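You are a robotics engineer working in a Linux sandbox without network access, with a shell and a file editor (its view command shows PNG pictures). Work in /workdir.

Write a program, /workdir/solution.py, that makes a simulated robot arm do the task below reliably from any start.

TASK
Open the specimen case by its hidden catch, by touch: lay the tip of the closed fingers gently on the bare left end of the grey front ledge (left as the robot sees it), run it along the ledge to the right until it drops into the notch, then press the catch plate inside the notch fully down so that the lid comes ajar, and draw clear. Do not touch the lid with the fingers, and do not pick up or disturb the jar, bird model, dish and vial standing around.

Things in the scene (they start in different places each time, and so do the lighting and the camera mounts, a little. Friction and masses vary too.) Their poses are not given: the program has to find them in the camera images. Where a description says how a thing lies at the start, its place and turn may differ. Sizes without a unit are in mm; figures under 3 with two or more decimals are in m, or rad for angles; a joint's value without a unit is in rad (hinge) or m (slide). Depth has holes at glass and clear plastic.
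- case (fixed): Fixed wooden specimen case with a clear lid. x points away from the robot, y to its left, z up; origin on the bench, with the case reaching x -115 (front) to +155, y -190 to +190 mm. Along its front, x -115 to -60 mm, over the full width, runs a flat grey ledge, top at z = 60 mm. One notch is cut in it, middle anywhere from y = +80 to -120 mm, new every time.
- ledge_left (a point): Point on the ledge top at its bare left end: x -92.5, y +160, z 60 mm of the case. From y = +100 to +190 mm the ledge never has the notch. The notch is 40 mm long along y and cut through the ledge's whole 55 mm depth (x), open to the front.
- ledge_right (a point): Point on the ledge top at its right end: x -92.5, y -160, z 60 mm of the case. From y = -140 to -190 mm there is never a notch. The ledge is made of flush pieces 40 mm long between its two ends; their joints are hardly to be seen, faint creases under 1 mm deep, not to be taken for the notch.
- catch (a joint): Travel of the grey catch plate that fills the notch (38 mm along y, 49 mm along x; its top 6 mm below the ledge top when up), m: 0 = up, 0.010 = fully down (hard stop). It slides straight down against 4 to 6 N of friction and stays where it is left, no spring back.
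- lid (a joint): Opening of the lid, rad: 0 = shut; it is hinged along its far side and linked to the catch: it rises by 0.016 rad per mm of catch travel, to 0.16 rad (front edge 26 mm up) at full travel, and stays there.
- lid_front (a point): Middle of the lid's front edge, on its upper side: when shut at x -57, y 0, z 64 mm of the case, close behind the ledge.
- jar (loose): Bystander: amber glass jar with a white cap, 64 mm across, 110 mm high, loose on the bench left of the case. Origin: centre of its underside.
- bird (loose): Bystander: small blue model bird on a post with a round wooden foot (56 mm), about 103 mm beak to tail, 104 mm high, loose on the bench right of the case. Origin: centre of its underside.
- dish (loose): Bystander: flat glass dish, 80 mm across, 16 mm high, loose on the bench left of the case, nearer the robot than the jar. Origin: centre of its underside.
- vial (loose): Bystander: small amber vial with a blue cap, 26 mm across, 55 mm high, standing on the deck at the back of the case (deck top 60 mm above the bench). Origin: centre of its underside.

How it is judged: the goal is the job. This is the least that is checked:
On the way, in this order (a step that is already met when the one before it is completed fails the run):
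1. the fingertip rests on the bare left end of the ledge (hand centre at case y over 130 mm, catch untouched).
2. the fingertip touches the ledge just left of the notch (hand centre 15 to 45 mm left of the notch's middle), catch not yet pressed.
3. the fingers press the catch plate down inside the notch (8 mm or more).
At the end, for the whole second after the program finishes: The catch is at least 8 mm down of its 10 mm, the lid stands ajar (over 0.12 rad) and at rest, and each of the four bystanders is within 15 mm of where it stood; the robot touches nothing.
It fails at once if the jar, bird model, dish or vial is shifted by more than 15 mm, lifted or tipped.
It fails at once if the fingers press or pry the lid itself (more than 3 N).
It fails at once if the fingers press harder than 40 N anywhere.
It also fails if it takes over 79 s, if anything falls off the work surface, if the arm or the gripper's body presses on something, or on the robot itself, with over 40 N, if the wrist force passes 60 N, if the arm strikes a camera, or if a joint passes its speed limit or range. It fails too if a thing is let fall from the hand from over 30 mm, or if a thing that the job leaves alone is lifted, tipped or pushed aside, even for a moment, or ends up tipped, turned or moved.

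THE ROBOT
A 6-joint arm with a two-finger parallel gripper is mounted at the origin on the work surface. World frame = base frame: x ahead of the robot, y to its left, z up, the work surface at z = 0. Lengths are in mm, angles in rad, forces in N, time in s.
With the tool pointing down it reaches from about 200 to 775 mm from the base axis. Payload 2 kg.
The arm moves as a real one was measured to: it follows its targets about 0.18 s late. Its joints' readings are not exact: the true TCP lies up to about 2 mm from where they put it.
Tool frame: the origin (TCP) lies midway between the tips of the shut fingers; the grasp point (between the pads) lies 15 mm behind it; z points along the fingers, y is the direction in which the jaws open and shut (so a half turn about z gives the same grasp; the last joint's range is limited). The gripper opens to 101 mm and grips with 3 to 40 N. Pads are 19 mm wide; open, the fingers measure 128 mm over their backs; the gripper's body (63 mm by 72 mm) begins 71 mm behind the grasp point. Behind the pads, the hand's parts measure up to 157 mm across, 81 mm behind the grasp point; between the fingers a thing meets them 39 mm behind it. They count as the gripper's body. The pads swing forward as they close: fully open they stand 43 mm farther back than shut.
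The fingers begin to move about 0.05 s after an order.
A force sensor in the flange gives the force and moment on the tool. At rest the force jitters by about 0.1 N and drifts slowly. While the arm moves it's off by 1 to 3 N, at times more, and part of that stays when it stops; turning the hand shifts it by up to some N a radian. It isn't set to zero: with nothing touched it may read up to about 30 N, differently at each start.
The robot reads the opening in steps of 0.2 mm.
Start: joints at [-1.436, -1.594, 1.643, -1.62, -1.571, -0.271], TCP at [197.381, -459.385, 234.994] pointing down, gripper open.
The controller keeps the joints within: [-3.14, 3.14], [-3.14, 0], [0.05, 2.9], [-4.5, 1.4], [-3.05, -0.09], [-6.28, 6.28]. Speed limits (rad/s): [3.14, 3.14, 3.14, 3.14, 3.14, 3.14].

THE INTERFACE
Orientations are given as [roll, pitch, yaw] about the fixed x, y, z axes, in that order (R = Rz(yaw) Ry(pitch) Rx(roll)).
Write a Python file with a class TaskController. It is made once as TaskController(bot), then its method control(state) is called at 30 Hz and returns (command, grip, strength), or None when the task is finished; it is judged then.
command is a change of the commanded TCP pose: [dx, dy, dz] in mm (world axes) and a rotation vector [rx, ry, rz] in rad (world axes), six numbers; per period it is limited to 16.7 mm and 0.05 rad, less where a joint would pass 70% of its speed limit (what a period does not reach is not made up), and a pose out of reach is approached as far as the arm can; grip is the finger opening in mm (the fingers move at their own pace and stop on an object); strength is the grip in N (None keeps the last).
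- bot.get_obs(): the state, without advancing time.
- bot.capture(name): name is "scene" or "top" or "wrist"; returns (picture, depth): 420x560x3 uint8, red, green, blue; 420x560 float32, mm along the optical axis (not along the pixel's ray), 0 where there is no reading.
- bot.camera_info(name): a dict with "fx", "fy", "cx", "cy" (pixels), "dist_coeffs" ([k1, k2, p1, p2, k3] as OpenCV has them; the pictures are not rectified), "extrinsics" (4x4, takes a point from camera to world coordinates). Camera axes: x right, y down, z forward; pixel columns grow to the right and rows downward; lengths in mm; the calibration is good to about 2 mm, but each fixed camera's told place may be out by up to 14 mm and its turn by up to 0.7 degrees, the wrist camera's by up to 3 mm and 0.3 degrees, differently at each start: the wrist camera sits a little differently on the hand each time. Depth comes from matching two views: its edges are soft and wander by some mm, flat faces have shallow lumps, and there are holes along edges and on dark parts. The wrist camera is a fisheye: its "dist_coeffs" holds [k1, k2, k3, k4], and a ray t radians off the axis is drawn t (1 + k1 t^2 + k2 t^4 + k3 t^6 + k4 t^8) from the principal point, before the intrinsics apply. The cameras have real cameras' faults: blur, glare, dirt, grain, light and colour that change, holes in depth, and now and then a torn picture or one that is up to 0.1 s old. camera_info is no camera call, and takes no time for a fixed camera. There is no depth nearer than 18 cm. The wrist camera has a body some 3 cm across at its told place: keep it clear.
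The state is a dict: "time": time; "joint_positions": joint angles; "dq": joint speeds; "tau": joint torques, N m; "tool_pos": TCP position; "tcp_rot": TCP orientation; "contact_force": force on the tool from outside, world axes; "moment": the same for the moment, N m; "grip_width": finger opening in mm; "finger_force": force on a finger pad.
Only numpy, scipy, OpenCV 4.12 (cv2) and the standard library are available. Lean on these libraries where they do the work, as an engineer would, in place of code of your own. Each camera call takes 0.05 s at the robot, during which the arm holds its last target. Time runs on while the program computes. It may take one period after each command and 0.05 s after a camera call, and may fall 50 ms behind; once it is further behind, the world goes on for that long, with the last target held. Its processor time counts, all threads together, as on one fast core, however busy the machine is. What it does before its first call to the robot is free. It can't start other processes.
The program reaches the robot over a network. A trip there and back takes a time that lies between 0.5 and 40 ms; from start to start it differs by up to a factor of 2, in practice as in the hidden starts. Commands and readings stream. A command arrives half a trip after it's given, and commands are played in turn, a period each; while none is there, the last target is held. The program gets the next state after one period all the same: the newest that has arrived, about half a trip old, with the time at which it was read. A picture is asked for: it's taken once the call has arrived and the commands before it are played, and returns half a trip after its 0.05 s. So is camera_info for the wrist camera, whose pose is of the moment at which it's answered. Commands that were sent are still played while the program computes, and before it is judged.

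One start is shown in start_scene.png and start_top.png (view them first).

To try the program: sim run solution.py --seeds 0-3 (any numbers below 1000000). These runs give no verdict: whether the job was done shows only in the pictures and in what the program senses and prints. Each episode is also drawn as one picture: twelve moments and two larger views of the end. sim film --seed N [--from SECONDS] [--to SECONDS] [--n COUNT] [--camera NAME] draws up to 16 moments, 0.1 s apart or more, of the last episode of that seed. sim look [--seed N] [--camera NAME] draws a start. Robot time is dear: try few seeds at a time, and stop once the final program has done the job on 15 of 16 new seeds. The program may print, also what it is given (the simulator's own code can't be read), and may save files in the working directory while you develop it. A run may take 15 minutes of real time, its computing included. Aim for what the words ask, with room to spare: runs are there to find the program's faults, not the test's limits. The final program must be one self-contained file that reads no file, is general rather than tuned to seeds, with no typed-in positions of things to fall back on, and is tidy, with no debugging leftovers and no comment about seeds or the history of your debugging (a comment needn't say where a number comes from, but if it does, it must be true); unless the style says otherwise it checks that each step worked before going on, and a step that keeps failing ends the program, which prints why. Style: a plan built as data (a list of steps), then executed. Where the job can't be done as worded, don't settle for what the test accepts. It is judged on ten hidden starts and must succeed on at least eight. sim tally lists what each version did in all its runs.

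View /workdir/start_scene.png

View /workdir/start_top.png

```bash
cd /workdir; ls -la; sim --help; sim run --help; sim film --help; sim look --help; python3 -V; nproc
```

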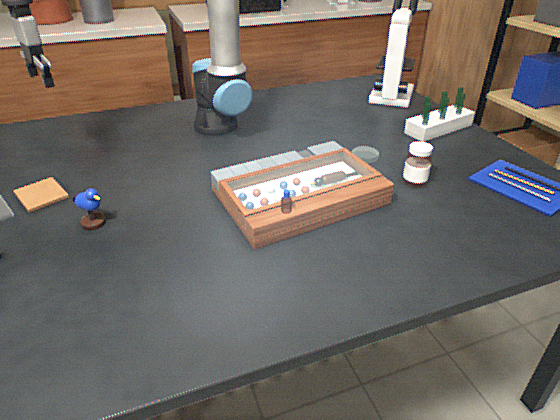

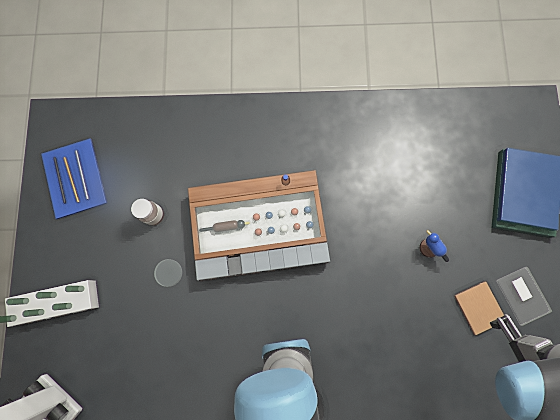

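```text
total 728
drwxr-xr-x  3 agent agent   4096 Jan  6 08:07 .
drwxr-xr-x 23 root  root    4096 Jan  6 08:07 ..
drwxr-xr-x  2 agent agent   4096 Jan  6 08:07 pics
-rw-r--r--  1 agent agent 428650 Jan  1  1970 start_scene.png
-rw-r--r--  1 agent agent 302146 Jan  1  1970 start_top.png
usage: sim [-h] {run,look,film,tally} ...

positional arguments:
  {run,look,film,tally}

options:
  -h, --help            show this help message and exit
usage: sim run [-h] [--seeds SEEDS] [--film] program

positional arguments:
  program

options:
  -h, --help     show this help message and exit
  --seeds SEEDS
  --film
usage: sim film [-h] [--seed SEED] [--from START] [--to STOP] [--n N]
                [--camera CAMERA]

options:
  -h, --help       show this help message and exit
  --seed SEED
  --from START
  --to STOP
  --n N
  --camera CAMERA
usage: sim look [-h] [--seed SEED] [--camera CAMERA]

options:
  -h, --help       show this help message and exit
  --seed SEED
  --camera CAMERA
Python 3.13.15
4
```

```bash
cd /workdir; mkdir -p data; cat > grab.py <<'E'
import numpy as np, pickle, time, os
class TaskController:
    def __init__(s,bot):
        s.bot=bot
    def control(s,st):
        d={'st':st}
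        for n in ('top','scene','wrist'):
            d[n]=(s.bot.capture(n),s.bot.camera_info(n))
        print(st); print(d['top'][1], d['scene'][1], d['wrist'][1])
        pickle.dump(d,open('data/g%d.pkl'%time.time_ns(),'wb'))
        return None
E
sim run grab.py --seeds 0-3; ls data pics
```

```text
seed 0: ran (1.47 s)
  peaks (forces smoothed over 0.04 s; joint_speed as a share of its limit): {'wrist_N': 0.01, 'joint_speed': 0.0}
  printed:
    {'time': 0.0, 'joint_positions': array([-1.436304, -1.5939  ,  1.6434  , -1.6203  , -1.5708  , -0.271308]), 'dq': array([ 0.00185262, -0.00111082, -0.00364472, -0.00220884, -0.00320201,
           -0.00011216]), 'tau': array([ 4.32833704e-03, -2.14197104e+01, -2.25218811e+01, -2.41006369e+00,
           -1.47371141e-03,  1.74118643e-03]), 'tool_pos': array([ 197.37891363, -459.38535781,  234.99386732]), 'tcp_rot': array([ 3.14158813e+00, -2.55445470e-06, -1.16499600e+00]), 'contact_force': array([  5.96622259,  10.99967229, -18.39463418]), 'moment': array([ 0.35676   , -0.02799031,  0.09996786]), 'finger_force': 0.0, 'grip_width': 100.80000000000001}
    {'fx': 405.63250000000005, 'fy': 405.63250000000005, 'cx': 279.5, 'cy': 209.5, 'dist_coeffs': array([-0.,  0.,  0.,  0.,  0.]), 'extrinsics': array([[-3.00672715e-02, -9.75109198e-01,  2.19677060e-01,
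             3.19697587e+02],
           [-9.99543705e-01,  2.99669991e-02, -3.78945144e-03,
             1.46696470e+01],
           [-2.88793329e-03, -2.19690761e-01, -9.75565287e-01,
             1.18471830e+03],
           [ 0.00000000e+00,  0.00000000e+00,  0.00000000e+00,
             1.00000000e+00]])} {'fx': 428.39124999999996, 'fy': 428.39124999999996, 'cx': 276.79625000000004, 'cy': 189.97875, 'dist_coeffs': array([0., 0., 0., 0., 0.]), 'extrinsics': array([[ 3.52914925e-01,  5.26461296e-01, -7.73491797e-01,
             1.36210192e+03],
           [ 9.35620237e-01, -1.91397170e-01,  2.96617423e-01,
            -2.83482221e+02],
           [ 8.11345204e-03, -8.28375294e-01, -5.60114760e-01,
             6.57469095e+02],
           [ 0.00000000e+00,  0.00000000e+00,  0.00000000e+00,
             1.00000000e+00]])} {'fx': 261.604, 'fy': 261.688, 'cx': 279.8815, 'cy': 203.368, 'dist_coeffs': array([-0.02246, -0.0009 ,  0.0005 , -0.00083]), 'extrinsics': array([[-9.18714985e-01, -3.66359203e-01, -1.47457488e-01,
             2.48199299e+02],
           [-3.94921025e-01,  8.52647990e-01,  3.42094708e-01,
            -5.28177293e+02],
           [ 3.99785890e-04,  3.72521597e-01, -9.28023437e-01,
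             4.09334480e+02],
           [ 0.00000000e+00,  0.00000000e+00,  0.00000000e+00,
             1.00000000e+00]])}
seed 1: ran (1.47 s)
  peaks (forces smoothed over 0.04 s; joint_speed as a share of its limit): {'wrist_N': 0.01, 'joint_speed': 0.0}
  printed:
    {'time': 0.0, 'joint_positions': array([-1.436304, -1.5939  ,  1.6434  , -1.6203  , -1.5708  , -0.271296]), 'dq': array([-0.00070039,  0.00068887, -0.0031002 , -0.00082598,  0.00390222,
            0.00310915]), 'tau': array([ 5.26810977e-03, -2.14253932e+01, -2.25197362e+01, -2.40942011e+00,
            3.31516129e-03,  4.04337261e-03]), 'tool_pos': array([ 197.37891363, -459.38535781,  234.99386732]), 'tcp_rot': array([ 3.14158813e+00, -2.55450898e-06, -1.16500800e+00]), 'contact_force': array([  1.50890034, -10.81956375,  -4.75229674]), 'moment': array([0.03364316, 0.00724075, 0.00898705]), 'finger_force': 0.0, 'grip_width': 100.80000000000001}
    {'fx': 405.63250000000005, 'fy': 405.63250000000005, 'cx': 279.5, 'cy': 209.5, 'dist_coeffs': array([-0.,  0.,  0.,  0.,  0.]), 'extrinsics': array([[-3.88677011e-02, -9.73120698e-01,  2.26992088e-01,
             2.91408481e+02],
           [-9.99147492e-01,  4.10109760e-02,  4.73172215e-03,
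             2.79433932e+01],
           [-1.39137038e-02, -2.26614664e-01, -9.73885108e-01,
             1.20007808e+03],
           [ 0.00000000e+00,  0.00000000e+00,  0.00000000e+00,
             1.00000000e+00]])} {'fx': 428.39124999999996, 'fy': 428.39124999999996, 'cx': 276.79625000000004, 'cy': 189.97875, 'dist_coeffs': array([0., 0., 0., 0., 0.]), 'extrinsics': array([[ 3.75504746e-01,  5.01212547e-01, -7.79603853e-01,
             1.36876473e+03],
           [ 9.26763367e-01, -1.93718303e-01,  3.21842942e-01,
            -3.04815680e+02],
           [ 1.02881851e-02, -8.43361845e-01, -5.37247571e-01,
             6.12991397e+02],
           [ 0.00000000e+00,  0.00000000e+00,  0.00000000e+00,
             1.00000000e+00]])} {'fx': 261.604, 'fy': 261.688, 'cx': 279.8815, 'cy': 203.368, 'dist_coeffs': array([-0.02246, -0.0009 ,  0.0005 , -0.00083]), 'extrinsics': array([[-9.18715164e-01, -3.66358835e-01, -1.47457285e-01,
             2.48197087e+02],
           [-3.94920608e-01,  8.52648186e-01,  3.42094701e-01,
            -5.28178136e+02],
           [ 3.99770527e-04,  3.72521510e-01, -9.28023472e-01,
             4.09335537e+02],
           [ 0.00000000e+00,  0.00000000e+00,  0.00000000e+00,
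             1.00000000e+00]])}
seed 2: ran (1.47 s)
  peaks (forces smoothed over 0.04 s; joint_speed as a share of its limit): {'wrist_N': 0.01, 'joint_speed': 0.0}
  printed:
    {'time': 0.0, 'joint_positions': array([-1.436292, -1.5939  ,  1.6434  , -1.6203  , -1.5708  , -0.271296]), 'dq': array([-0.00116078, -0.00161614,  0.00240012,  0.00065971,  0.00211334,
           -0.0028268 ]), 'tau': array([ 4.34390535e-03, -2.14292133e+01, -2.25220504e+01, -2.41015008e+00,
           -1.08048072e-03, -3.11397780e-03]), 'tool_pos': array([ 197.38442624, -459.38298923,  234.99386732]), 'tcp_rot': array([ 3.14158813e+00, -2.55450898e-06, -1.16499600e+00]), 'contact_force': array([ -0.45025783,  -3.8489322 , -15.87446603]), 'moment': array([ 0.10235877, -0.23465737,  0.05534561]), 'finger_force': 0.0, 'grip_width': 100.80000000000001}
    {'fx': 405.63250000000005, 'fy': 405.63250000000005, 'cx': 279.5, 'cy': 209.5, 'dist_coeffs': array([-0.,  0.,  0.,  0.,  0.]), 'extrinsics': array([[-1.01166132e-01, -9.68891539e-01,  2.25864115e-01,
             3.09688392e+02],
           [-9.94869415e-01,  9.84079832e-02, -2.34673335e-02,
             4.05920573e+01],
           [ 5.10468817e-04, -2.27079399e-01, -9.73876114e-01,
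             1.21589516e+03],
           [ 0.00000000e+00,  0.00000000e+00,  0.00000000e+00,
             1.00000000e+00]])} {'fx': 428.39124999999996, 'fy': 428.39124999999996, 'cx': 276.79625000000004, 'cy': 189.97875, 'dist_coeffs': array([0., 0., 0., 0., 0.]), 'extrinsics': array([[ 3.41896032e-01,  5.19520088e-01, -7.83074697e-01,
             1.37824803e+03],
           [ 9.39614409e-01, -2.02489637e-01,  2.75903442e-01,
            -2.69492441e+02],
           [-1.52271309e-02, -8.30118561e-01, -5.57378964e-01,
             6.34385450e+02],
           [ 0.00000000e+00,  0.00000000e+00,  0.00000000e+00,
             1.00000000e+00]])} {'fx': 261.604, 'fy': 261.688, 'cx': 279.8815, 'cy': 203.368, 'dist_coeffs': array([-0.02246, -0.0009 ,  0.0005 , -0.00083]), 'extrinsics': array([[-9.18715164e-01, -3.66358835e-01, -1.47457285e-01,
             2.48192723e+02],
           [-3.94920608e-01,  8.52648186e-01,  3.42094701e-01,
            -5.28179889e+02],
           [ 3.99770527e-04,  3.72521510e-01, -9.28023472e-01,
             4.09337745e+02],
           [ 0.00000000e+00,  0.00000000e+00,  0.00000000e+00,
             1.00000000e+00]])}
seed 3: ran (1.47 s)
  peaks (forces smoothed over 0.04 s; joint_speed as a share of its limit): {'wrist_N': 0.01, 'joint_speed': 0.0}
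  printed:
    {'time': 0.0, 'joint_positions': array([-1.436304, -1.5939  ,  1.6434  , -1.6203  , -1.5708  , -0.271296]), 'dq': array([-0.00176877,  0.00188267,  0.00045644,  0.00139461, -0.000853  ,
           -0.00195982]), 'tau': array([ 7.16765024e-04, -2.14356313e+01, -2.25230267e+01, -2.40528813e+00,
            9.64533276e-04, -6.13759605e-04]), 'tool_pos': array([ 197.37891363, -459.38535781,  234.99386732]), 'tcp_rot': array([ 3.14158813e+00, -2.55450898e-06, -1.16500800e+00]), 'contact_force': array([5.29322572, 0.20948631, 0.94506505]), 'moment': array([-0.01243349, -0.06777402,  0.04919404]), 'finger_force': 0.0, 'grip_width': 100.80000000000001}
    {'fx': 405.63250000000005, 'fy': 405.63250000000005, 'cx': 279.5, 'cy': 209.5, 'dist_coeffs': array([-0.,  0.,  0.,  0.,  0.]), 'extrinsics': array([[ 2.32918232e-02, -9.80809351e-01,  1.93573003e-01,
             3.22838727e+02],
           [-9.99727775e-01, -2.25864269e-02,  5.85052561e-03,
             2.50913148e+01],
           [-1.36612774e-03, -1.93656577e-01, -9.81068430e-01,
             1.21289581e+03],
           [ 0.00000000e+00,  0.00000000e+00,  0.00000000e+00,
             1.00000000e+00]])} {'fx': 428.39124999999996, 'fy': 428.39124999999996, 'cx': 276.79625000000004, 'cy': 189.97875, 'dist_coeffs': array([0., 0., 0., 0., 0.]), 'extrinsics': array([[ 3.47572849e-01,  5.25220234e-01, -7.76747591e-01,
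             1.38067357e+03],
           [ 9.37623333e-01, -2.01272218e-01,  2.83464248e-01,
            -2.84513458e+02],
           [-7.45655237e-03, -8.26821142e-01, -5.62415504e-01,
             6.37160622e+02],
           [ 0.00000000e+00,  0.00000000e+00,  0.00000000e+00,
             1.00000000e+00]])} {'fx': 261.604, 'fy': 261.688, 'cx': 279.8815, 'cy': 203.368, 'dist_coeffs': array([-0.02246, -0.0009 ,  0.0005 , -0.00083]), 'extrinsics': array([[-9.18714985e-01, -3.66359203e-01, -1.47457488e-01,
             2.48197019e+02],
           [-3.94921025e-01,  8.52647990e-01,  3.42094708e-01,
            -5.28177422e+02],
           [ 3.99785890e-04,  3.72521597e-01, -9.28023437e-01,
             4.09335118e+02],
           [ 0.00000000e+00,  0.00000000e+00,  0.00000000e+00,
             1.00000000e+00]])}
4 run
data:
g1799222869486795602.pkl
g1799222869558509113.pkl
g1799222869684635693.pkl
g1799222869707176959.pkl

pics:
```

```bash
cd /workdir; cat > v.py <<'E'
import pickle,glob,numpy as np,cv2
def cloud(dep,ci):
    v,u=np.mgrid[:420,:560]
    p=np.stack([(u-ci['cx'])/ci['fx']*dep,(v-ci['cy'])/ci['fy']*dep,dep],-1)
    E=ci['extrinsics'];return p@E[:3,:3].T+E[:3,3]
rows=[]
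for f in sorted(glob.glob('data/g*.pkl')):
    d=pickle.load(open(f,'rb'))
    (im,dep),ci=d['top'];P=cloud(dep,ci)
    h=cv2.applyColorMap(np.clip((P[...,2]+20)*2,0,255).astype('u1'),cv2.COLORMAP_TURBO);h[dep==0]=0
    rows.append(np.hstack([im[...,::-1],h,d['wrist'][0][0][...,::-1]]))
cv2.imwrite('pics/a.png',np.vstack(rows))
E
python3 v.py
```

View /workdir/pics/a.png

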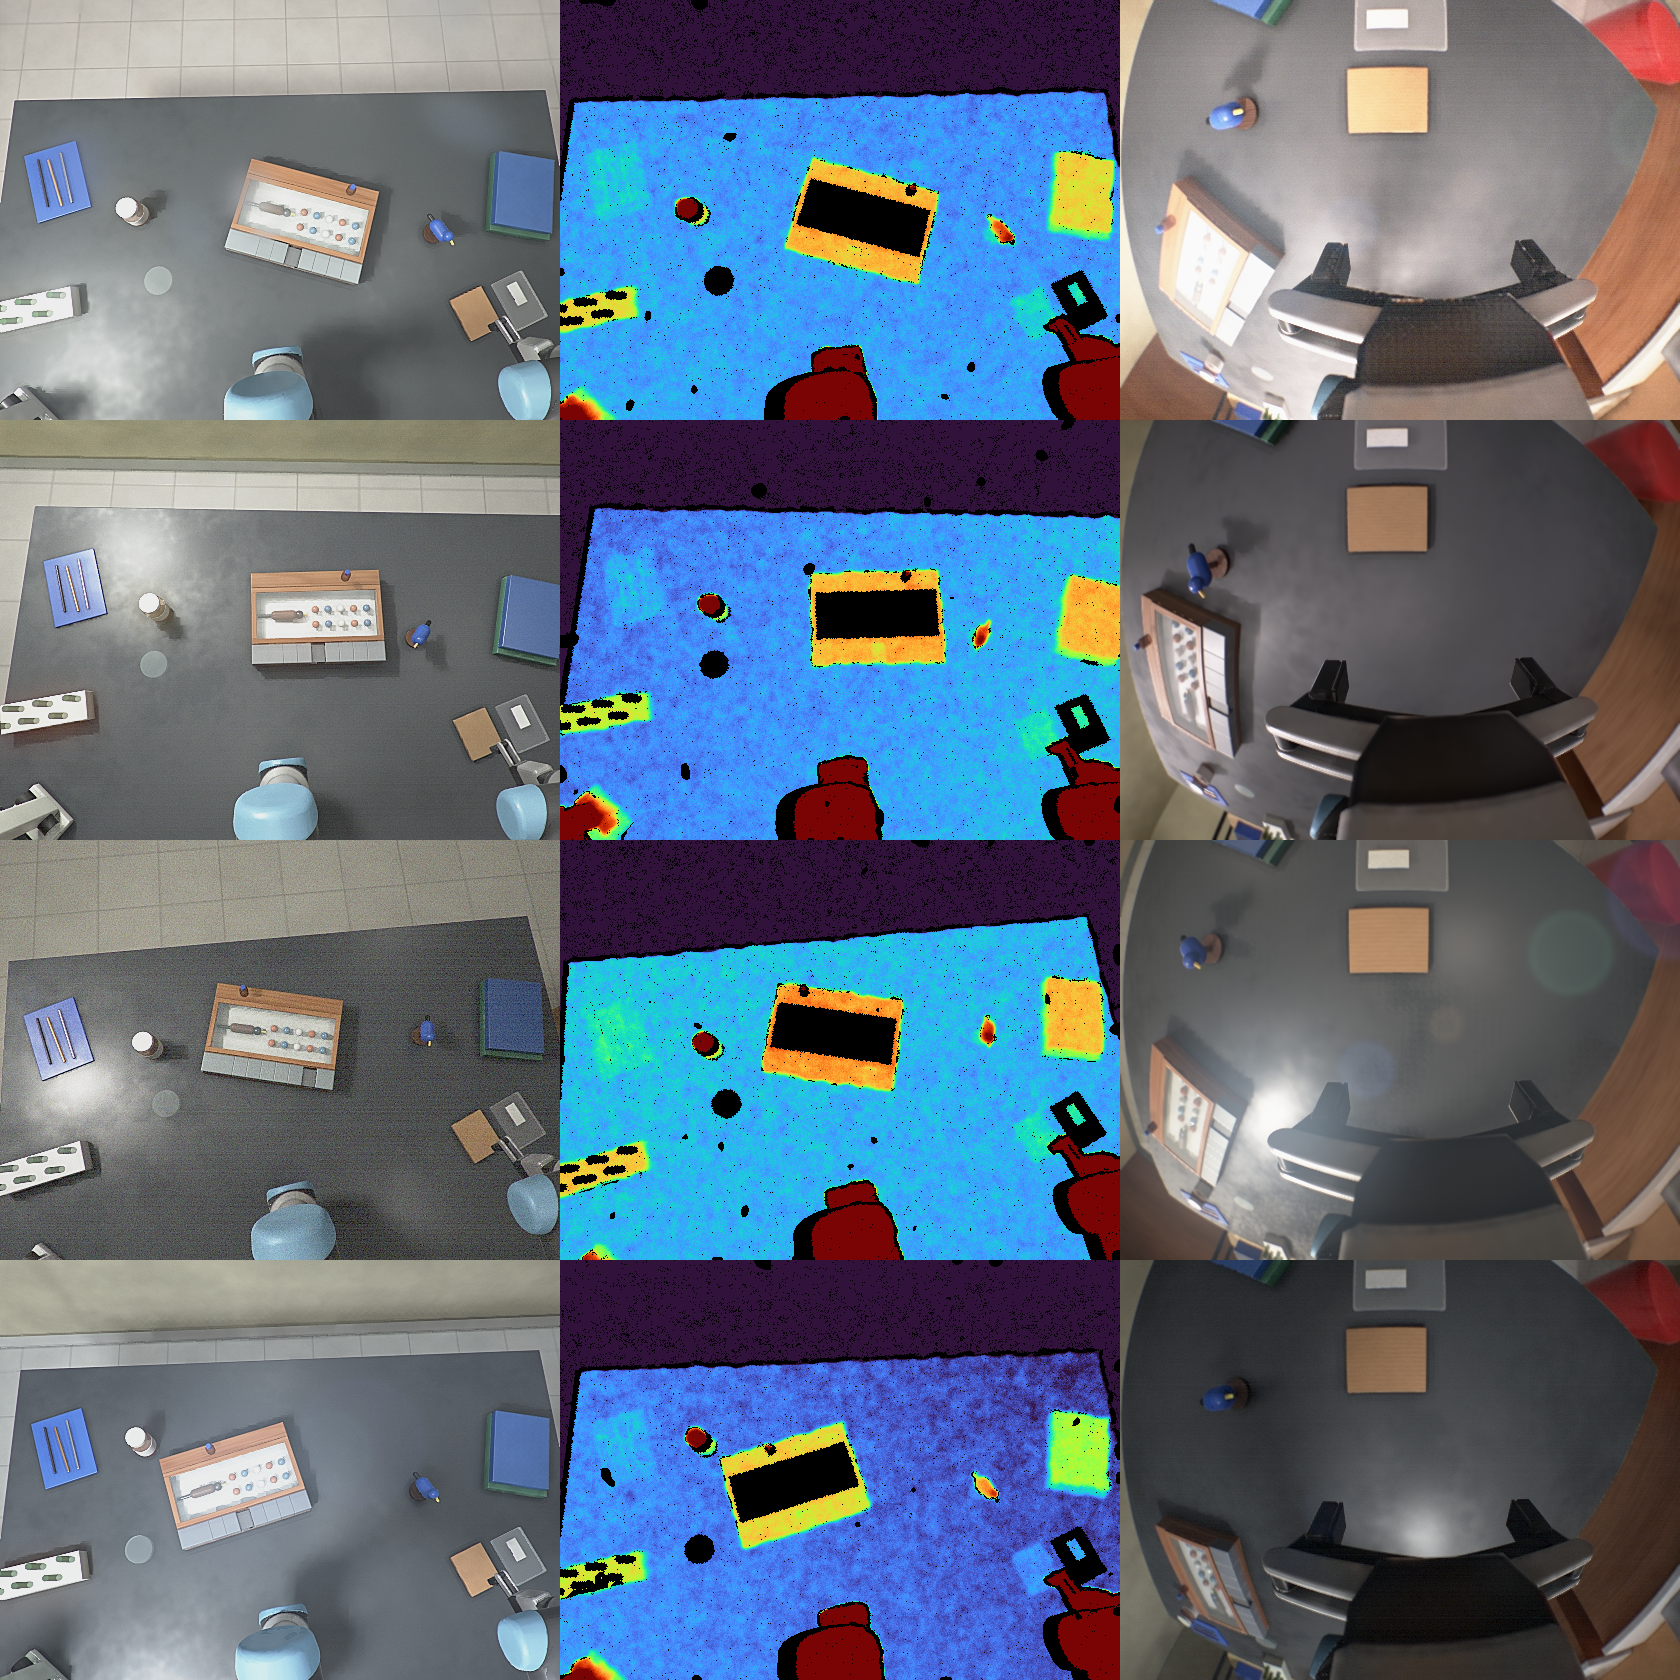

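```bash
cd /workdir; cat > vis.py <<'E'
import cv2
import numpy as np
from scipy.optimize import least_squares
from scipy.spatial.transform import Rotation
from scipy.special import expit
CASE_X = (-115.0, 155.0)
CASE_HALF_WIDTH = 190.0
LEDGE_TOP = 60.0
class StepFailed(Exception): pass
#VIS
class CasePose:
    """Place of the case on the bench: origin (x, y) and turn about the vertical."""

    def __init__(self, x, y, yaw):
        self.origin = np.array([x, y, 0.0])
        self.yaw = yaw
        self.axes = Rotation.from_euler("z", yaw).as_matrix()

    def to_world(self, points):
        return np.asarray(points, float) @ self.axes.T + self.origin

    def to_case(self, points):
        return (np.asarray(points, float) - self.origin) @ self.axes


def point_cloud(depth, info, fisheye):
    """World points of all pixels that have depth, and the camera's place."""
    rows, cols = np.nonzero(depth > 0)
    if len(rows) < 5000:
        raise StepFailed("the depth picture is nearly empty")
    pixels = np.stack([cols, rows], axis=-1).astype(float)[:, None]
    matrix = np.array([[info["fx"], 0, info["cx"]], [0, info["fy"], info["cy"]], [0, 0, 1.0]])
    undistort = cv2.fisheye.undistortPoints if fisheye else cv2.undistortPoints
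    rays = undistort(pixels, matrix, np.asarray(info["dist_coeffs"], float))[:, 0]
    local = np.column_stack([rays, np.ones(len(rays))]) * depth[rows, cols, None]
    local = local[np.linalg.norm(rays, axis=1) < 2.0]  # the fisheye's rim is unreliable
    pose = np.asarray(info["extrinsics"])
    return local @ pose[:3, :3].T + pose[:3, 3], pose[:3, 3]


def height_above_bench(points):
    """Heights over a plane fitted to the bench, which takes out the camera's tilt and z error."""
    design = np.column_stack([points[:, :2], np.ones(len(points))])
    height = points[:, 2]
    for band in (35.0, 15.0, 8.0, 5.0):
        bench = np.abs(height) < band
        if bench.sum() < 1000:
            raise StepFailed("the bench is not in the picture")
        plane = np.linalg.lstsq(design[bench][::5], points[bench, 2][::5], rcond=None)[0]
        height = points[:, 2] - design @ plane
    return height


def top_silhouette(points, eye):
    """Where each ray crosses the level of the case's top, and whether it ends there (1) or on the bench (0)."""
    height = height_above_bench(points)
    keep = (height > -20) & (height < LEDGE_TOP + 20)
    points, height = points[keep], height[keep]
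    share = (LEDGE_TOP - height) / (eye[2] - points[:, 2])
    crossing = points + share[:, None] * (eye - points)
    return crossing, (height > LEDGE_TOP / 2).astype(float)


def depth_inside_outline(local):
    """Distance of case-frame points from the case's outline, positive inside."""
    x, y = local[..., 0], local[..., 1]
    return np.minimum(np.minimum(x - CASE_X[0], CASE_X[1] - x), CASE_HALF_WIDTH - np.abs(y))


def search_outline(crossing, raised):
    """Rough case pose: match its outline, at every turn, against a plan view of the arm's reach."""
    cell, band, half = 5.0, 30.0, 58
    edges = np.arange(-100, 1201, cell), np.arange(-800, 801, cell)
    votes = np.histogram2d(crossing[:, 0], crossing[:, 1], edges, weights=2 * raised - 1)[0]
    plan_view = np.sign(votes).astype(np.float32)
    grid = np.mgrid[-half:half + 1, -half:half + 1, 0:1][..., 0].transpose(1, 2, 0) * cell
    candidates = []
    for yaw in np.radians(np.arange(-60, 61, 3)):
        inside = depth_inside_outline(CasePose(0, 0, yaw).to_case(grid))
        template = (np.sign(inside) * (np.abs(inside) < band)).astype(np.float32)
        _, score, _, (col, row) = cv2.minMaxLoc(cv2.matchTemplate(plan_view, template, cv2.TM_CCORR))
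        candidates.append((score, edges[0][row + half] + cell / 2, edges[1][col + half] + cell / 2, yaw))
    return CasePose(*max(candidates)[1:])


def fit_outline(crossing, raised, guess):
    """Refine a case pose on the silhouette's edges; fails if the front or a side is not seen to fit."""
    pose = guess
    for band, softness in ((45.0, 6.0), (15.0, 2.0)):
        near = np.abs(depth_inside_outline(pose.to_case(crossing))) < band
        if near.sum() < 500:
            raise StepFailed("the case's outline is not in the picture")
        points, labels = crossing[near], raised[near]
        fit = least_squares(
            lambda p: expit(depth_inside_outline(CasePose(*p).to_case(points)) / softness) - labels,
            [*pose.origin[:2], pose.yaw], x_scale=[1, 1, 0.005], max_nfev=25)
        pose = CasePose(*fit.x)

    local = pose.to_case(crossing)
    inside = depth_inside_outline(local)
    sides = {"front": local[:, 0] < CASE_X[0] + 20,
             "left": local[:, 1] > CASE_HALF_WIDTH - 20,
             "right": local[:, 1] < 20 - CASE_HALF_WIDTH}
    for name, side in sides.items():
        for sign, expected in ((1, 1.0), (-1, 0.0)):
            strip = side & (np.abs(sign * inside - 13) < 7)
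            if strip.sum() < 30 or np.mean(raised[strip] == expected) < 0.8:
                raise StepFailed(f"the case's {name} edge does not fit the picture")
    return pose
#END
E
cat > t.py <<'E'
from vis import *
import pickle,glob,time
for f in sorted(glob.glob('data/g*.pkl')):
    d=pickle.load(open(f,'rb'))
    (im,dep),ci=d['top'];t=time.process_time()
    s=top_silhouette(*point_cloud(dep,ci,False));g=search_outline(*s);p=fit_outline(*s,g)
    print(g.origin,g.yaw,p.origin,p.yaw,time.process_time()-t)
E
python3 t.py
(cat vis.py; cat <<'E'
import pickle,time
class TaskController:
    def __init__(s,bot):
        s.bot=bot; s.g=s.run(); s.log=[]; s.d={}
    def control(s,st):
        s.st=st
        if not s.log: s.cmd=np.array(st['tool_pos']); s.R=Rotation.from_euler('xyz',st['tcp_rot'])
        s.log.append([st['time'],*s.cmd,*st['tool_pos'],*st['contact_force'],*st['moment'],st['grip_width']])
        c=next(s.g,None)
        if c is None:
            s.d['log']=np.array(s.log); pickle.dump(s.d,open('data/p%d.pkl'%time.time_ns(),'wb')); return None
        s.cmd=s.cmd+c[:3]; s.R=Rotation.from_rotvec(c[3:])*s.R
        return c,0,40
    def move(s,p,yaw,T):
        d=np.r_[p-s.cmd,(Rotation.from_euler('xyz',[np.pi,0,yaw])*s.R.inv()).as_rotvec()]
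        u=np.linspace(0,1,int(T*30)+1);u=u**3*(10-15*u+6*u*u)
        for k in np.diff(u): yield d*k
    def wait(s,n):
        for i in range(n): yield np.zeros(6)
    def run(s):
        im,dep=s.bot.capture('top');ci=s.bot.camera_info('top')
        q=top_silhouette(*point_cloud(dep,ci,False));c=fit_outline(*q,search_outline(*q))
        yield from s.move(c.to_world([-130,0,220]),c.yaw,3.5); yield from s.wait(15)
        for i in range(3):
            im,dep=s.bot.capture('wrist');ci=s.bot.camera_info('wrist');s.d['w%d'%i]=(im,dep,ci)
            c2=fit_outline(*top_silhouette(*point_cloud(dep,ci,True)),c)
            print(c.origin,c.yaw,c2.origin,c2.yaw,s.st['time']); yield np.zeros(6)
        c=c2;s.d['case']=(c.origin,c.yaw)
        yield from s.move(c.to_world([-92.5,160,70]),c.yaw,2.5); yield from s.wait(25)
        f0=np.mean(np.array(s.log)[-8:,9])
        while s.st['contact_force'][2]-f0<3 and s.cmd[2]>54: yield np.array([0,0,-2/30,0,0,0])
        yield from s.wait(30)
        s.d['touch']=s.bot.capture('wrist')[0],s.bot.capture('scene')[0]
        for i in range(150):
            yield np.array([0,0,np.clip(s.st['contact_force'][2]-f0-4,-5,10)*.1/30,0,0,0])
        for i in range(150):
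            yield np.r_[c.axes@[0,-10/30,np.clip(s.st['contact_force'][2]-f0-4,-5,10)*.1/30],0,0,0]
        yield from s.move(s.cmd+[0,0,10],c.yaw,1); yield from s.wait(25)
        yield from s.move(s.cmd+c.axes@[0,-40,0],c.yaw,4); yield from s.wait(25)
E
) > probe.py; sim run probe.py --seeds 0; ls pics
```

```text
[522.5 -47.5   0. ] -0.3141592653589793 [522.94359984 -47.41779499   0.        ] -0.3007184030858636 0.527762227
[572.5 -72.5   0. ] 0.05235987755982989 [570.70112503 -74.53512466   0.        ] 0.05004946638424588 0.5852033809999999
[602.5  32.5   0. ] -0.2617993877991494 [600.54886032  31.8971418    0.        ] -0.2516280636987637 0.5567267769999997
[502.5 157.5   0. ] 0.2617993877991494 [504.04625925 159.60851698   0.        ] 0.27098576066135227 0.5450379400000003
seed 0: ran (32.59 s, 0.47 s of it while the program computed)
  peaks (forces smoothed over 0.04 s; joint_speed as a share of its limit): {'wrist_N': 10.08, 'joint_speed': 0.21}
  printed:
    [522.94359984 -47.41779499   0.        ] -0.3007184030858636 [513.98433976 -45.76649431   0.        ] -0.2841654112721922 4.2167
    [522.94359984 -47.41779499   0.        ] -0.3007184030858636 [513.98580297 -45.89753631   0.        ] -0.28373377881815876 4.425
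    [522.94359984 -47.41779499   0.        ] -0.3007184030858636 [514.06706837 -45.8481782    0.        ] -0.2835795685855239 4.6333
seed 0 drawn, picture: /workdir/pics/film_5_0.png
1 run
a.png
film_5_0.png
```

```bash
cd /workdir; cat > pl.py <<'E'
import pickle,glob,numpy as np,cv2
from vis import *
d=pickle.load(open(sorted(glob.glob('data/p*.pkl'))[-1],'rb'));L=d['log'];c=CasePose(*d['case'][0][:2],d['case'][1])
cm=c.to_case(L[:,1:4]);p=c.to_case(L[:,4:7]);f=L[:,7:10]@c.axes
np.set_printoptions(precision=2,suppress=True,linewidth=200)
for i in range(120,len(L),6): print(f"{L[i,0]:.2f}",cm[i],p[i],f[i]-f[220],L[i,-1])
im,dep,ci=d['w0'];P,e=point_cloud(dep,ci,True);h=height_above_bench(P);l=c.to_case(P)
H=np.zeros((420,560),'u1');ij=((np.array([210,280])-l[:,:2])).astype(int);k=(ij>=0).all(1)&(ij<[420,560]).all(1)
H[ij[k,0],ij[k,1]]=np.clip((h[k]-45)*8,1,255);H=cv2.applyColorMap(cv2.dilate(H,np.ones((2,2))),cv2.COLORMAP_TURBO)
cv2.rectangle(H,(90,55),(470,325),(255,255,255))
cv2.imwrite('pics/a.png',np.vstack([np.hstack([im[...,::-1],H]),np.hstack([d['touch'][0][...,::-1],d['touch'][1][...,::-1]])]))
E
python3 pl.py; python3 -c "import matplotlib"
```

View /workdir/pics/a.png

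View /workdir/pics/film_5_0.png

```text
4.22 [-121.02    3.2   220.  ] [-121.02    3.2   220.  ] [-0.61 -0.02  0.12] -0.0
4.93 [-121.      3.3   219.91] [-121.02    3.2   220.  ] [-0.76 -0.04 -0.08] -0.0
5.13 [-120.61    5.45  217.85] [-120.93    3.58  219.65] [-1.1  -0.64 -0.19] -0.0
5.33 [-119.37   12.29  211.31] [-120.4     6.38  216.98] [-0.77 -0.09 -0.39] -0.0
5.53 [-117.09   24.79  199.35] [-119.     13.8   209.84] [-0.2  -0.62  0.67] -0.0
5.73 [-113.86   42.54  182.37] [-116.54   26.7   197.52] [ 0.56 -0.61  2.09] -0.0
5.93 [-109.94   64.13  161.71] [-113.17   44.62  180.37] [0.52 0.49 1.24] -0.0
6.13 [-105.69   87.48  139.38] [-109.17   66.13  159.78] [-1.39 -1.05  0.28] -0.0
6.33 [-101.55  110.23  117.62] [-104.96   89.2   137.72] [-1.2  -1.    1.23] -0.0
6.53 [-97.93 130.13  98.58] [-100.97  111.5   116.39] [-1.48 -1.62  0.21] -0.0
6.73 [-95.16 145.38  83.99] [-97.58 130.85  97.87] [-0.7  -0.81  0.26] -0.0
6.93 [-93.41 155.02  74.76] [-95.04 145.55  83.79] [-0.7   0.18  0.91] -0.0
7.13 [-92.63 159.29  70.68] [-93.46 154.76  74.97] [-1.31  0.39  1.12] -0.0
7.33 [-92.5 160.   70. ] [-92.73 158.88  71.04] [-0.3  -0.51 -0.26] -0.0
7.53 [-92.5 160.   70. ] [-92.54 159.86  70.12] [-0.04 -0.15  0.01] -0.0
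7.73 [-92.5 160.   70. ] [-92.51 159.98  70.01] [0.   0.09 0.06] -0.0
7.93 [-92.5 160.   70. ] [-92.5 160.   70. ] [ 0.17  0.1  -0.13] -0.0
8.13 [-92.5 160.   70. ] [-92.5 160.   70. ] [ 0.19  0.02 -0.28] -0.0
8.33 [-92.5  160.    69.67] [-92.5  160.    69.94] [ 0.2  -0.34  0.09] -0.0
8.53 [-92.5  160.    69.27] [-92.49 160.    69.63] [-0.07  0.19  0.12] -0.0
8.73 [-92.5  160.    68.87] [-92.5  160.    69.23] [0.07 0.07 0.3 ] -0.0
8.93 [-92.5  160.    68.47] [-92.5  160.    68.83] [-0.63 -0.07  0.21] -0.0
9.13 [-92.5  160.    68.07] [-92.5  160.    68.44] [-0.59 -0.33  0.36] -0.0
9.33 [-92.5  160.    67.67] [-92.5  160.    68.03] [-0.46 -0.13  0.53] -0.0
9.53 [-92.5  160.    67.27] [-92.5  160.    67.64] [-0.17 -0.3   0.12] -0.0
9.73 [-92.5  160.    66.87] [-92.5  160.    67.23] [-0.46 -0.57  0.28] -0.0
9.93 [-92.5  160.    66.47] [-92.5  160.    66.83] [-0.66 -0.65  0.68] -0.0
10.13 [-92.5  160.    66.07] [-92.5  160.    66.43] [-0.25 -0.41  0.61] -0.0
10.33 [-92.5  160.    65.67] [-92.5  160.    66.03] [-0.21 -0.5   0.64] -0.0
10.53 [-92.5  160.    65.27] [-92.49 160.    65.64] [-0.43 -0.24  0.67] -0.0
10.73 [-92.5  160.    64.87] [-92.5  160.    65.23] [-0.42 -0.32  0.72] -0.0
10.93 [-92.5  160.    64.47] [-92.5  160.    64.83] [-0.48 -0.22  0.68] -0.0
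11.13 [-92.5  160.    64.07] [-92.5  160.    64.43] [-0.56 -0.46  0.49] -0.0
11.33 [-92.5  160.    63.67] [-92.5  160.    64.03] [-1.1  -0.42  0.19] -0.0
11.53 [-92.5  160.    63.27] [-92.5  160.01  63.64] [-1.06 -0.28  0.39] -0.0
11.73 [-92.5  160.    62.87] [-92.49 160.    63.24] [-0.46 -0.09  0.28] -0.0
11.93 [-92.5  160.    62.47] [-92.5  160.    62.84] [-0.14  0.07  0.22] -0.0
12.13 [-92.5  160.    62.07] [-92.5  160.    62.44] [-0.41 -0.04 -0.06] -0.0
12.33 [-92.5  160.    61.67] [-92.5  160.    62.04] [-0.61  0.43  0.43] -0.0
12.53 [-92.5  160.    61.27] [-92.49 160.    61.64] [-0.63  0.59  0.36] -0.0
12.73 [-92.5  160.    60.87] [-92.5  160.    61.24] [-0.7   0.29  0.29] -0.0
12.93 [-92.5  160.    60.47] [-92.5  160.    60.84] [-0.45  0.32  0.39] -0.0
13.13 [-92.5  160.    60.07] [-92.5  160.    60.44] [-0.31  0.27  0.74] -0.0
13.33 [-92.5  160.    59.67] [-92.5  160.    60.04] [-0.61 -0.13  0.41] -0.0
13.53 [-92.5  160.    59.33] [-92.48 160.01  59.74] [-2.94 -0.5   5.19] 0.0
13.73 [-92.5  160.    59.33] [-92.46 160.02  59.71] [-4.63 -1.31  9.22] 0.0
13.93 [-92.5  160.    59.33] [-92.46 160.02  59.7 ] [-4.94 -1.27  9.71] 0.0
14.13 [-92.5  160.    59.33] [-92.46 160.02  59.71] [-4.91 -1.43  9.55] 0.0
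14.33 [-92.5  160.    59.33] [-92.46 160.02  59.7 ] [-4.98 -1.45  9.56] 0.0
14.65 [-92.5  160.    59.35] [-92.46 160.02  59.71] [-5.04 -1.56  9.55] 0.0
14.85 [-92.5  160.    59.46] [-92.46 160.02  59.72] [-4.43 -1.5   8.45] 0.0
15.05 [-92.5  160.    59.53] [-92.48 160.02  59.73] [-3.55 -1.14  6.69] 0.0
15.25 [-92.5  160.    59.57] [-92.48 160.01  59.74] [-3.11 -0.85  5.54] 0.0
15.45 [-92.5 160.   59.6] [-92.48 160.01  59.75] [-2.68 -0.7   4.69] 0.0
15.65 [-92.5  160.    59.61] [-92.48 160.01  59.76] [-2.43 -0.9   4.25] 0.0
15.85 [-92.5  160.    59.61] [-92.48 160.01  59.75] [-2.53 -0.65  4.21] 0.0
16.05 [-92.5  160.    59.61] [-92.48 160.01  59.76] [-2.6  -0.74  3.93] 0.0
16.25 [-92.5  160.    59.62] [-92.48 160.    59.75] [-2.39 -0.69  3.88] 0.0
16.45 [-92.5  160.    59.62] [-92.49 160.01  59.75] [-2.47 -0.67  3.87] 0.0
16.65 [-92.5  160.    59.62] [-92.48 160.01  59.76] [-2.47 -0.68  3.94] 0.0
16.85 [-92.5  160.    59.62] [-92.48 160.    59.75] [-2.54 -0.53  3.98] 0.0
17.05 [-92.5  160.    59.62] [-92.48 160.01  59.76] [-2.35 -0.75  3.89] 0.0
17.25 [-92.5  160.    59.62] [-92.48 160.01  59.76] [-2.74 -0.62  3.9 ] 0.0
17.45 [-92.5  160.    59.62] [-92.48 160.    59.75] [-2.48 -0.66  4.05] 0.0
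17.65 [-92.5  160.    59.62] [-92.48 160.    59.75] [-2.42 -0.84  3.75] 0.0
17.85 [-92.5  160.    59.61] [-92.49 160.01  59.75] [-2.57 -0.65  3.65] 0.0
18.05 [-92.5  160.    59.61] [-92.48 160.    59.75] [-2.42 -0.73  3.98] 0.0
18.25 [-92.5  160.    59.61] [-92.49 160.01  59.75] [-2.54 -0.78  4.12] 0.0
18.45 [-92.5  160.    59.61] [-92.49 160.01  59.75] [-2.54 -0.85  3.92] 0.0
18.65 [-92.5  160.    59.61] [-92.48 160.    59.75] [-2.43 -0.63  3.81] 0.0
18.85 [-92.5  160.    59.61] [-92.48 160.    59.75] [-2.38 -0.81  4.01] 0.0
19.05 [-92.5  160.    59.61] [-92.48 160.    59.75] [-2.23 -0.77  3.96] 0.0
19.25 [-92.5  160.    59.62] [-92.49 160.01  59.75] [-2.38 -0.67  3.97] 0.0
19.45 [-92.5  160.    59.62] [-92.48 160.    59.75] [-2.52 -0.77  4.03] 0.0
19.65 [-92.5  159.67  59.62] [-92.48 160.    59.75] [-2.37 -0.75  3.93] 0.0
19.85 [-92.5  157.67  59.6 ] [-92.42 159.5   59.76] [-1.11  1.25  1.73] -0.0
20.05 [-92.5  155.67  59.56] [-92.39 157.73  59.76] [-0.95  2.07  1.98] -0.0
20.25 [-92.5  153.67  59.53] [-92.37 155.8   59.76] [-0.82  2.48  2.07] -0.0
20.45 [-92.5  151.67  59.5 ] [-92.35 153.84  59.75] [-0.39  2.68  2.29] -0.0
20.65 [-92.5  149.67  59.47] [-92.33 151.89  59.75] [0.17 3.1  2.38] -0.0
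20.85 [-92.5  147.67  59.45] [-92.31 149.92  59.74] [-0.48  3.1   3.65] -0.0
21.05 [-92.5  145.67  59.43] [-92.3  147.95  59.73] [-1.02  3.38  3.26] -0.0
21.25 [-92.5  143.67  59.42] [-92.29 145.97  59.74] [-0.42  3.76  3.96] -0.0
21.45 [-92.5  141.67  59.42] [-92.28 143.98  59.73] [-0.85  4.26  3.53] -0.0
21.65 [-92.5  139.67  59.41] [-92.29 141.98  59.73] [-0.76  4.54  3.03] -0.0
21.85 [-92.5  137.67  59.39] [-92.27 140.    59.73] [-0.03  4.55  4.12] -0.0
22.05 [-92.5  135.67  59.4 ] [-92.26 138.02  59.73] [-1.03  4.19  4.1 ] -0.0
22.25 [-92.5  133.67  59.39] [-92.26 136.02  59.73] [-1.21  3.98  3.61] -0.0
22.45 [-92.5  131.67  59.39] [-92.26 134.02  59.73] [-0.63  4.74  3.97] -0.0
22.65 [-92.5  129.67  59.39] [-92.25 132.03  59.73] [-0.78  3.87  3.74] -0.0
22.85 [-92.5  127.67  59.38] [-92.25 130.04  59.72] [-0.44  4.87  3.74] -0.0
23.05 [-92.5  125.67  59.38] [-92.24 128.04  59.73] [-0.92  3.49  4.69] -0.0
23.25 [-92.5  123.67  59.38] [-92.24 126.04  59.73] [-0.99  4.2   4.2 ] -0.0
23.45 [-92.5  121.67  59.38] [-92.25 124.04  59.72] [-1.1   4.34  4.08] -0.0
23.65 [-92.5  119.67  59.39] [-92.24 122.04  59.73] [-0.84  3.38  3.85] -0.0
23.85 [-92.5  117.67  59.39] [-92.24 120.04  59.73] [-0.38  4.31  3.79] -0.0
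24.05 [-92.5  115.67  59.38] [-92.24 118.04  59.73] [-0.6   4.56  2.99] -0.0
24.25 [-92.5  113.67  59.37] [-92.24 116.06  59.72] [0.25 4.69 4.23] -0.0
24.45 [-92.5  111.67  59.38] [-92.23 114.06  59.73] [-0.68  3.54  4.4 ] -0.0
24.65 [-92.5  110.    59.39] [-92.23 112.05  59.73] [-1.37  4.55  4.54] 0.0
24.85 [-92.5  110.    60.26] [-92.28 110.61  59.76] [-0.75  2.5   2.03] 0.0
25.05 [-92.5  110.    63.16] [-92.53 110.03  60.68] [-0.69  0.16 -0.29] -0.0
25.25 [-92.5  110.    66.77] [-92.51 110.    63.57] [-0.14 -0.67 -0.22] -0.0
25.45 [-92.5  110.    69.04] [-92.48 110.    66.89] [-0.44  0.28 -0.25] -0.0
25.65 [-92.5  110.    69.39] [-92.48 110.    68.86] [-0.52 -0.04  0.13] -0.0
25.85 [-92.5  110.    69.39] [-92.49 110.    69.32] [-0.68 -0.14  0.46] -0.0
26.05 [-92.5  110.    69.39] [-92.5  110.    69.38] [-0.64 -0.    0.66] -0.0
26.25 [-92.5  110.    69.39] [-92.5  110.    69.39] [-0.52  0.05  0.6 ] -0.0
26.45 [-92.5  110.    69.39] [-92.5 110.   69.4] [-0.65 -0.07  0.5 ] -0.0
26.65 [-92.5  109.95  69.39] [-92.5  110.    69.39] [-0.56 -0.16  0.53] -0.0
26.85 [-92.5  109.66  69.39] [-92.5  109.92  69.39] [-0.93 -0.25  0.54] -0.0
27.05 [-92.5  108.94  69.39] [-92.5  109.57  69.39] [-0.66 -0.17  0.37] -0.0
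27.25 [-92.5  107.68  69.39] [-92.5  108.79  69.39] [-0.25  0.19 -0.15] -0.0
27.45 [-92.5  105.86  69.39] [-92.5  107.48  69.39] [-0.19  0.42  0.39] -0.0
27.65 [-92.5  103.48  69.39] [-92.5  105.62  69.39] [-0.95  0.4   0.1 ] -0.0
27.85 [-92.5  100.59  69.39] [-92.5  103.2   69.39] [-1.55  0.14  0.24] -0.0
28.05 [-92.5   97.3   69.39] [-92.5  100.29  69.39] [-0.92  0.4   0.56] -0.0
28.25 [-92.5   93.73  69.39] [-92.49  96.99  69.4 ] [-0.94  0.18 -0.56] -0.0
28.45 [-92.5   90.    69.39] [-92.5   93.41  69.39] [-0.82  0.46 -0.16] -0.0
28.65 [-92.5   86.27  69.39] [-92.49  89.7   69.39] [0.37 0.97 0.26] -0.0
28.85 [-92.5   82.7   69.39] [-92.5   86.    69.39] [-0.97  0.65 -0.33] -0.0
29.05 [-92.5   79.41  69.39] [-92.49  82.46  69.39] [-0.7   0.46  0.11] -0.0
29.25 [-92.5   76.52  69.39] [-92.5   79.21  69.39] [-0.81 -0.04 -0.14] -0.0
29.45 [-92.5   74.14  69.39] [-92.5   76.38  69.39] [-0.64  0.34 -0.07] -0.0
29.65 [-92.5   72.32  69.39] [-92.5   74.05  69.39] [-0.66  0.49 -0.97] -0.0
29.85 [-92.5   71.06  69.39] [-92.5   72.27  69.39] [-0.49  1.17 -0.31] -0.0
30.05 [-92.5   70.34  69.39] [-92.5   71.06  69.39] [-0.52  0.72  0.01] -0.0
30.25 [-92.5   70.05  69.39] [-92.5   70.37  69.39] [-0.71  0.76  0.08] -0.0
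30.45 [-92.5   70.    69.39] [-92.5   70.08  69.39] [-0.31  0.67  0.15] -0.0
30.65 [-92.5   70.    69.39] [-92.5   70.01  69.39] [-0.15  0.82  0.27] -0.0
30.85 [-92.5   70.    69.39] [-92.5   70.    69.39] [-0.1  0.8  0.3] -0.0
31.05 [-92.5   70.    69.39] [-92.5   70.    69.39] [-0.4   0.83  0.24] -0.0
31.25 [-92.5   70.    69.39] [-92.5   70.    69.39] [-0.09  0.7   0.1 ] -0.0
Traceback (most recent call last):
  File "<string>", line 1, in <module>
    import matplotlib
ModuleNotFoundError: No module named 'matplotlib'
```

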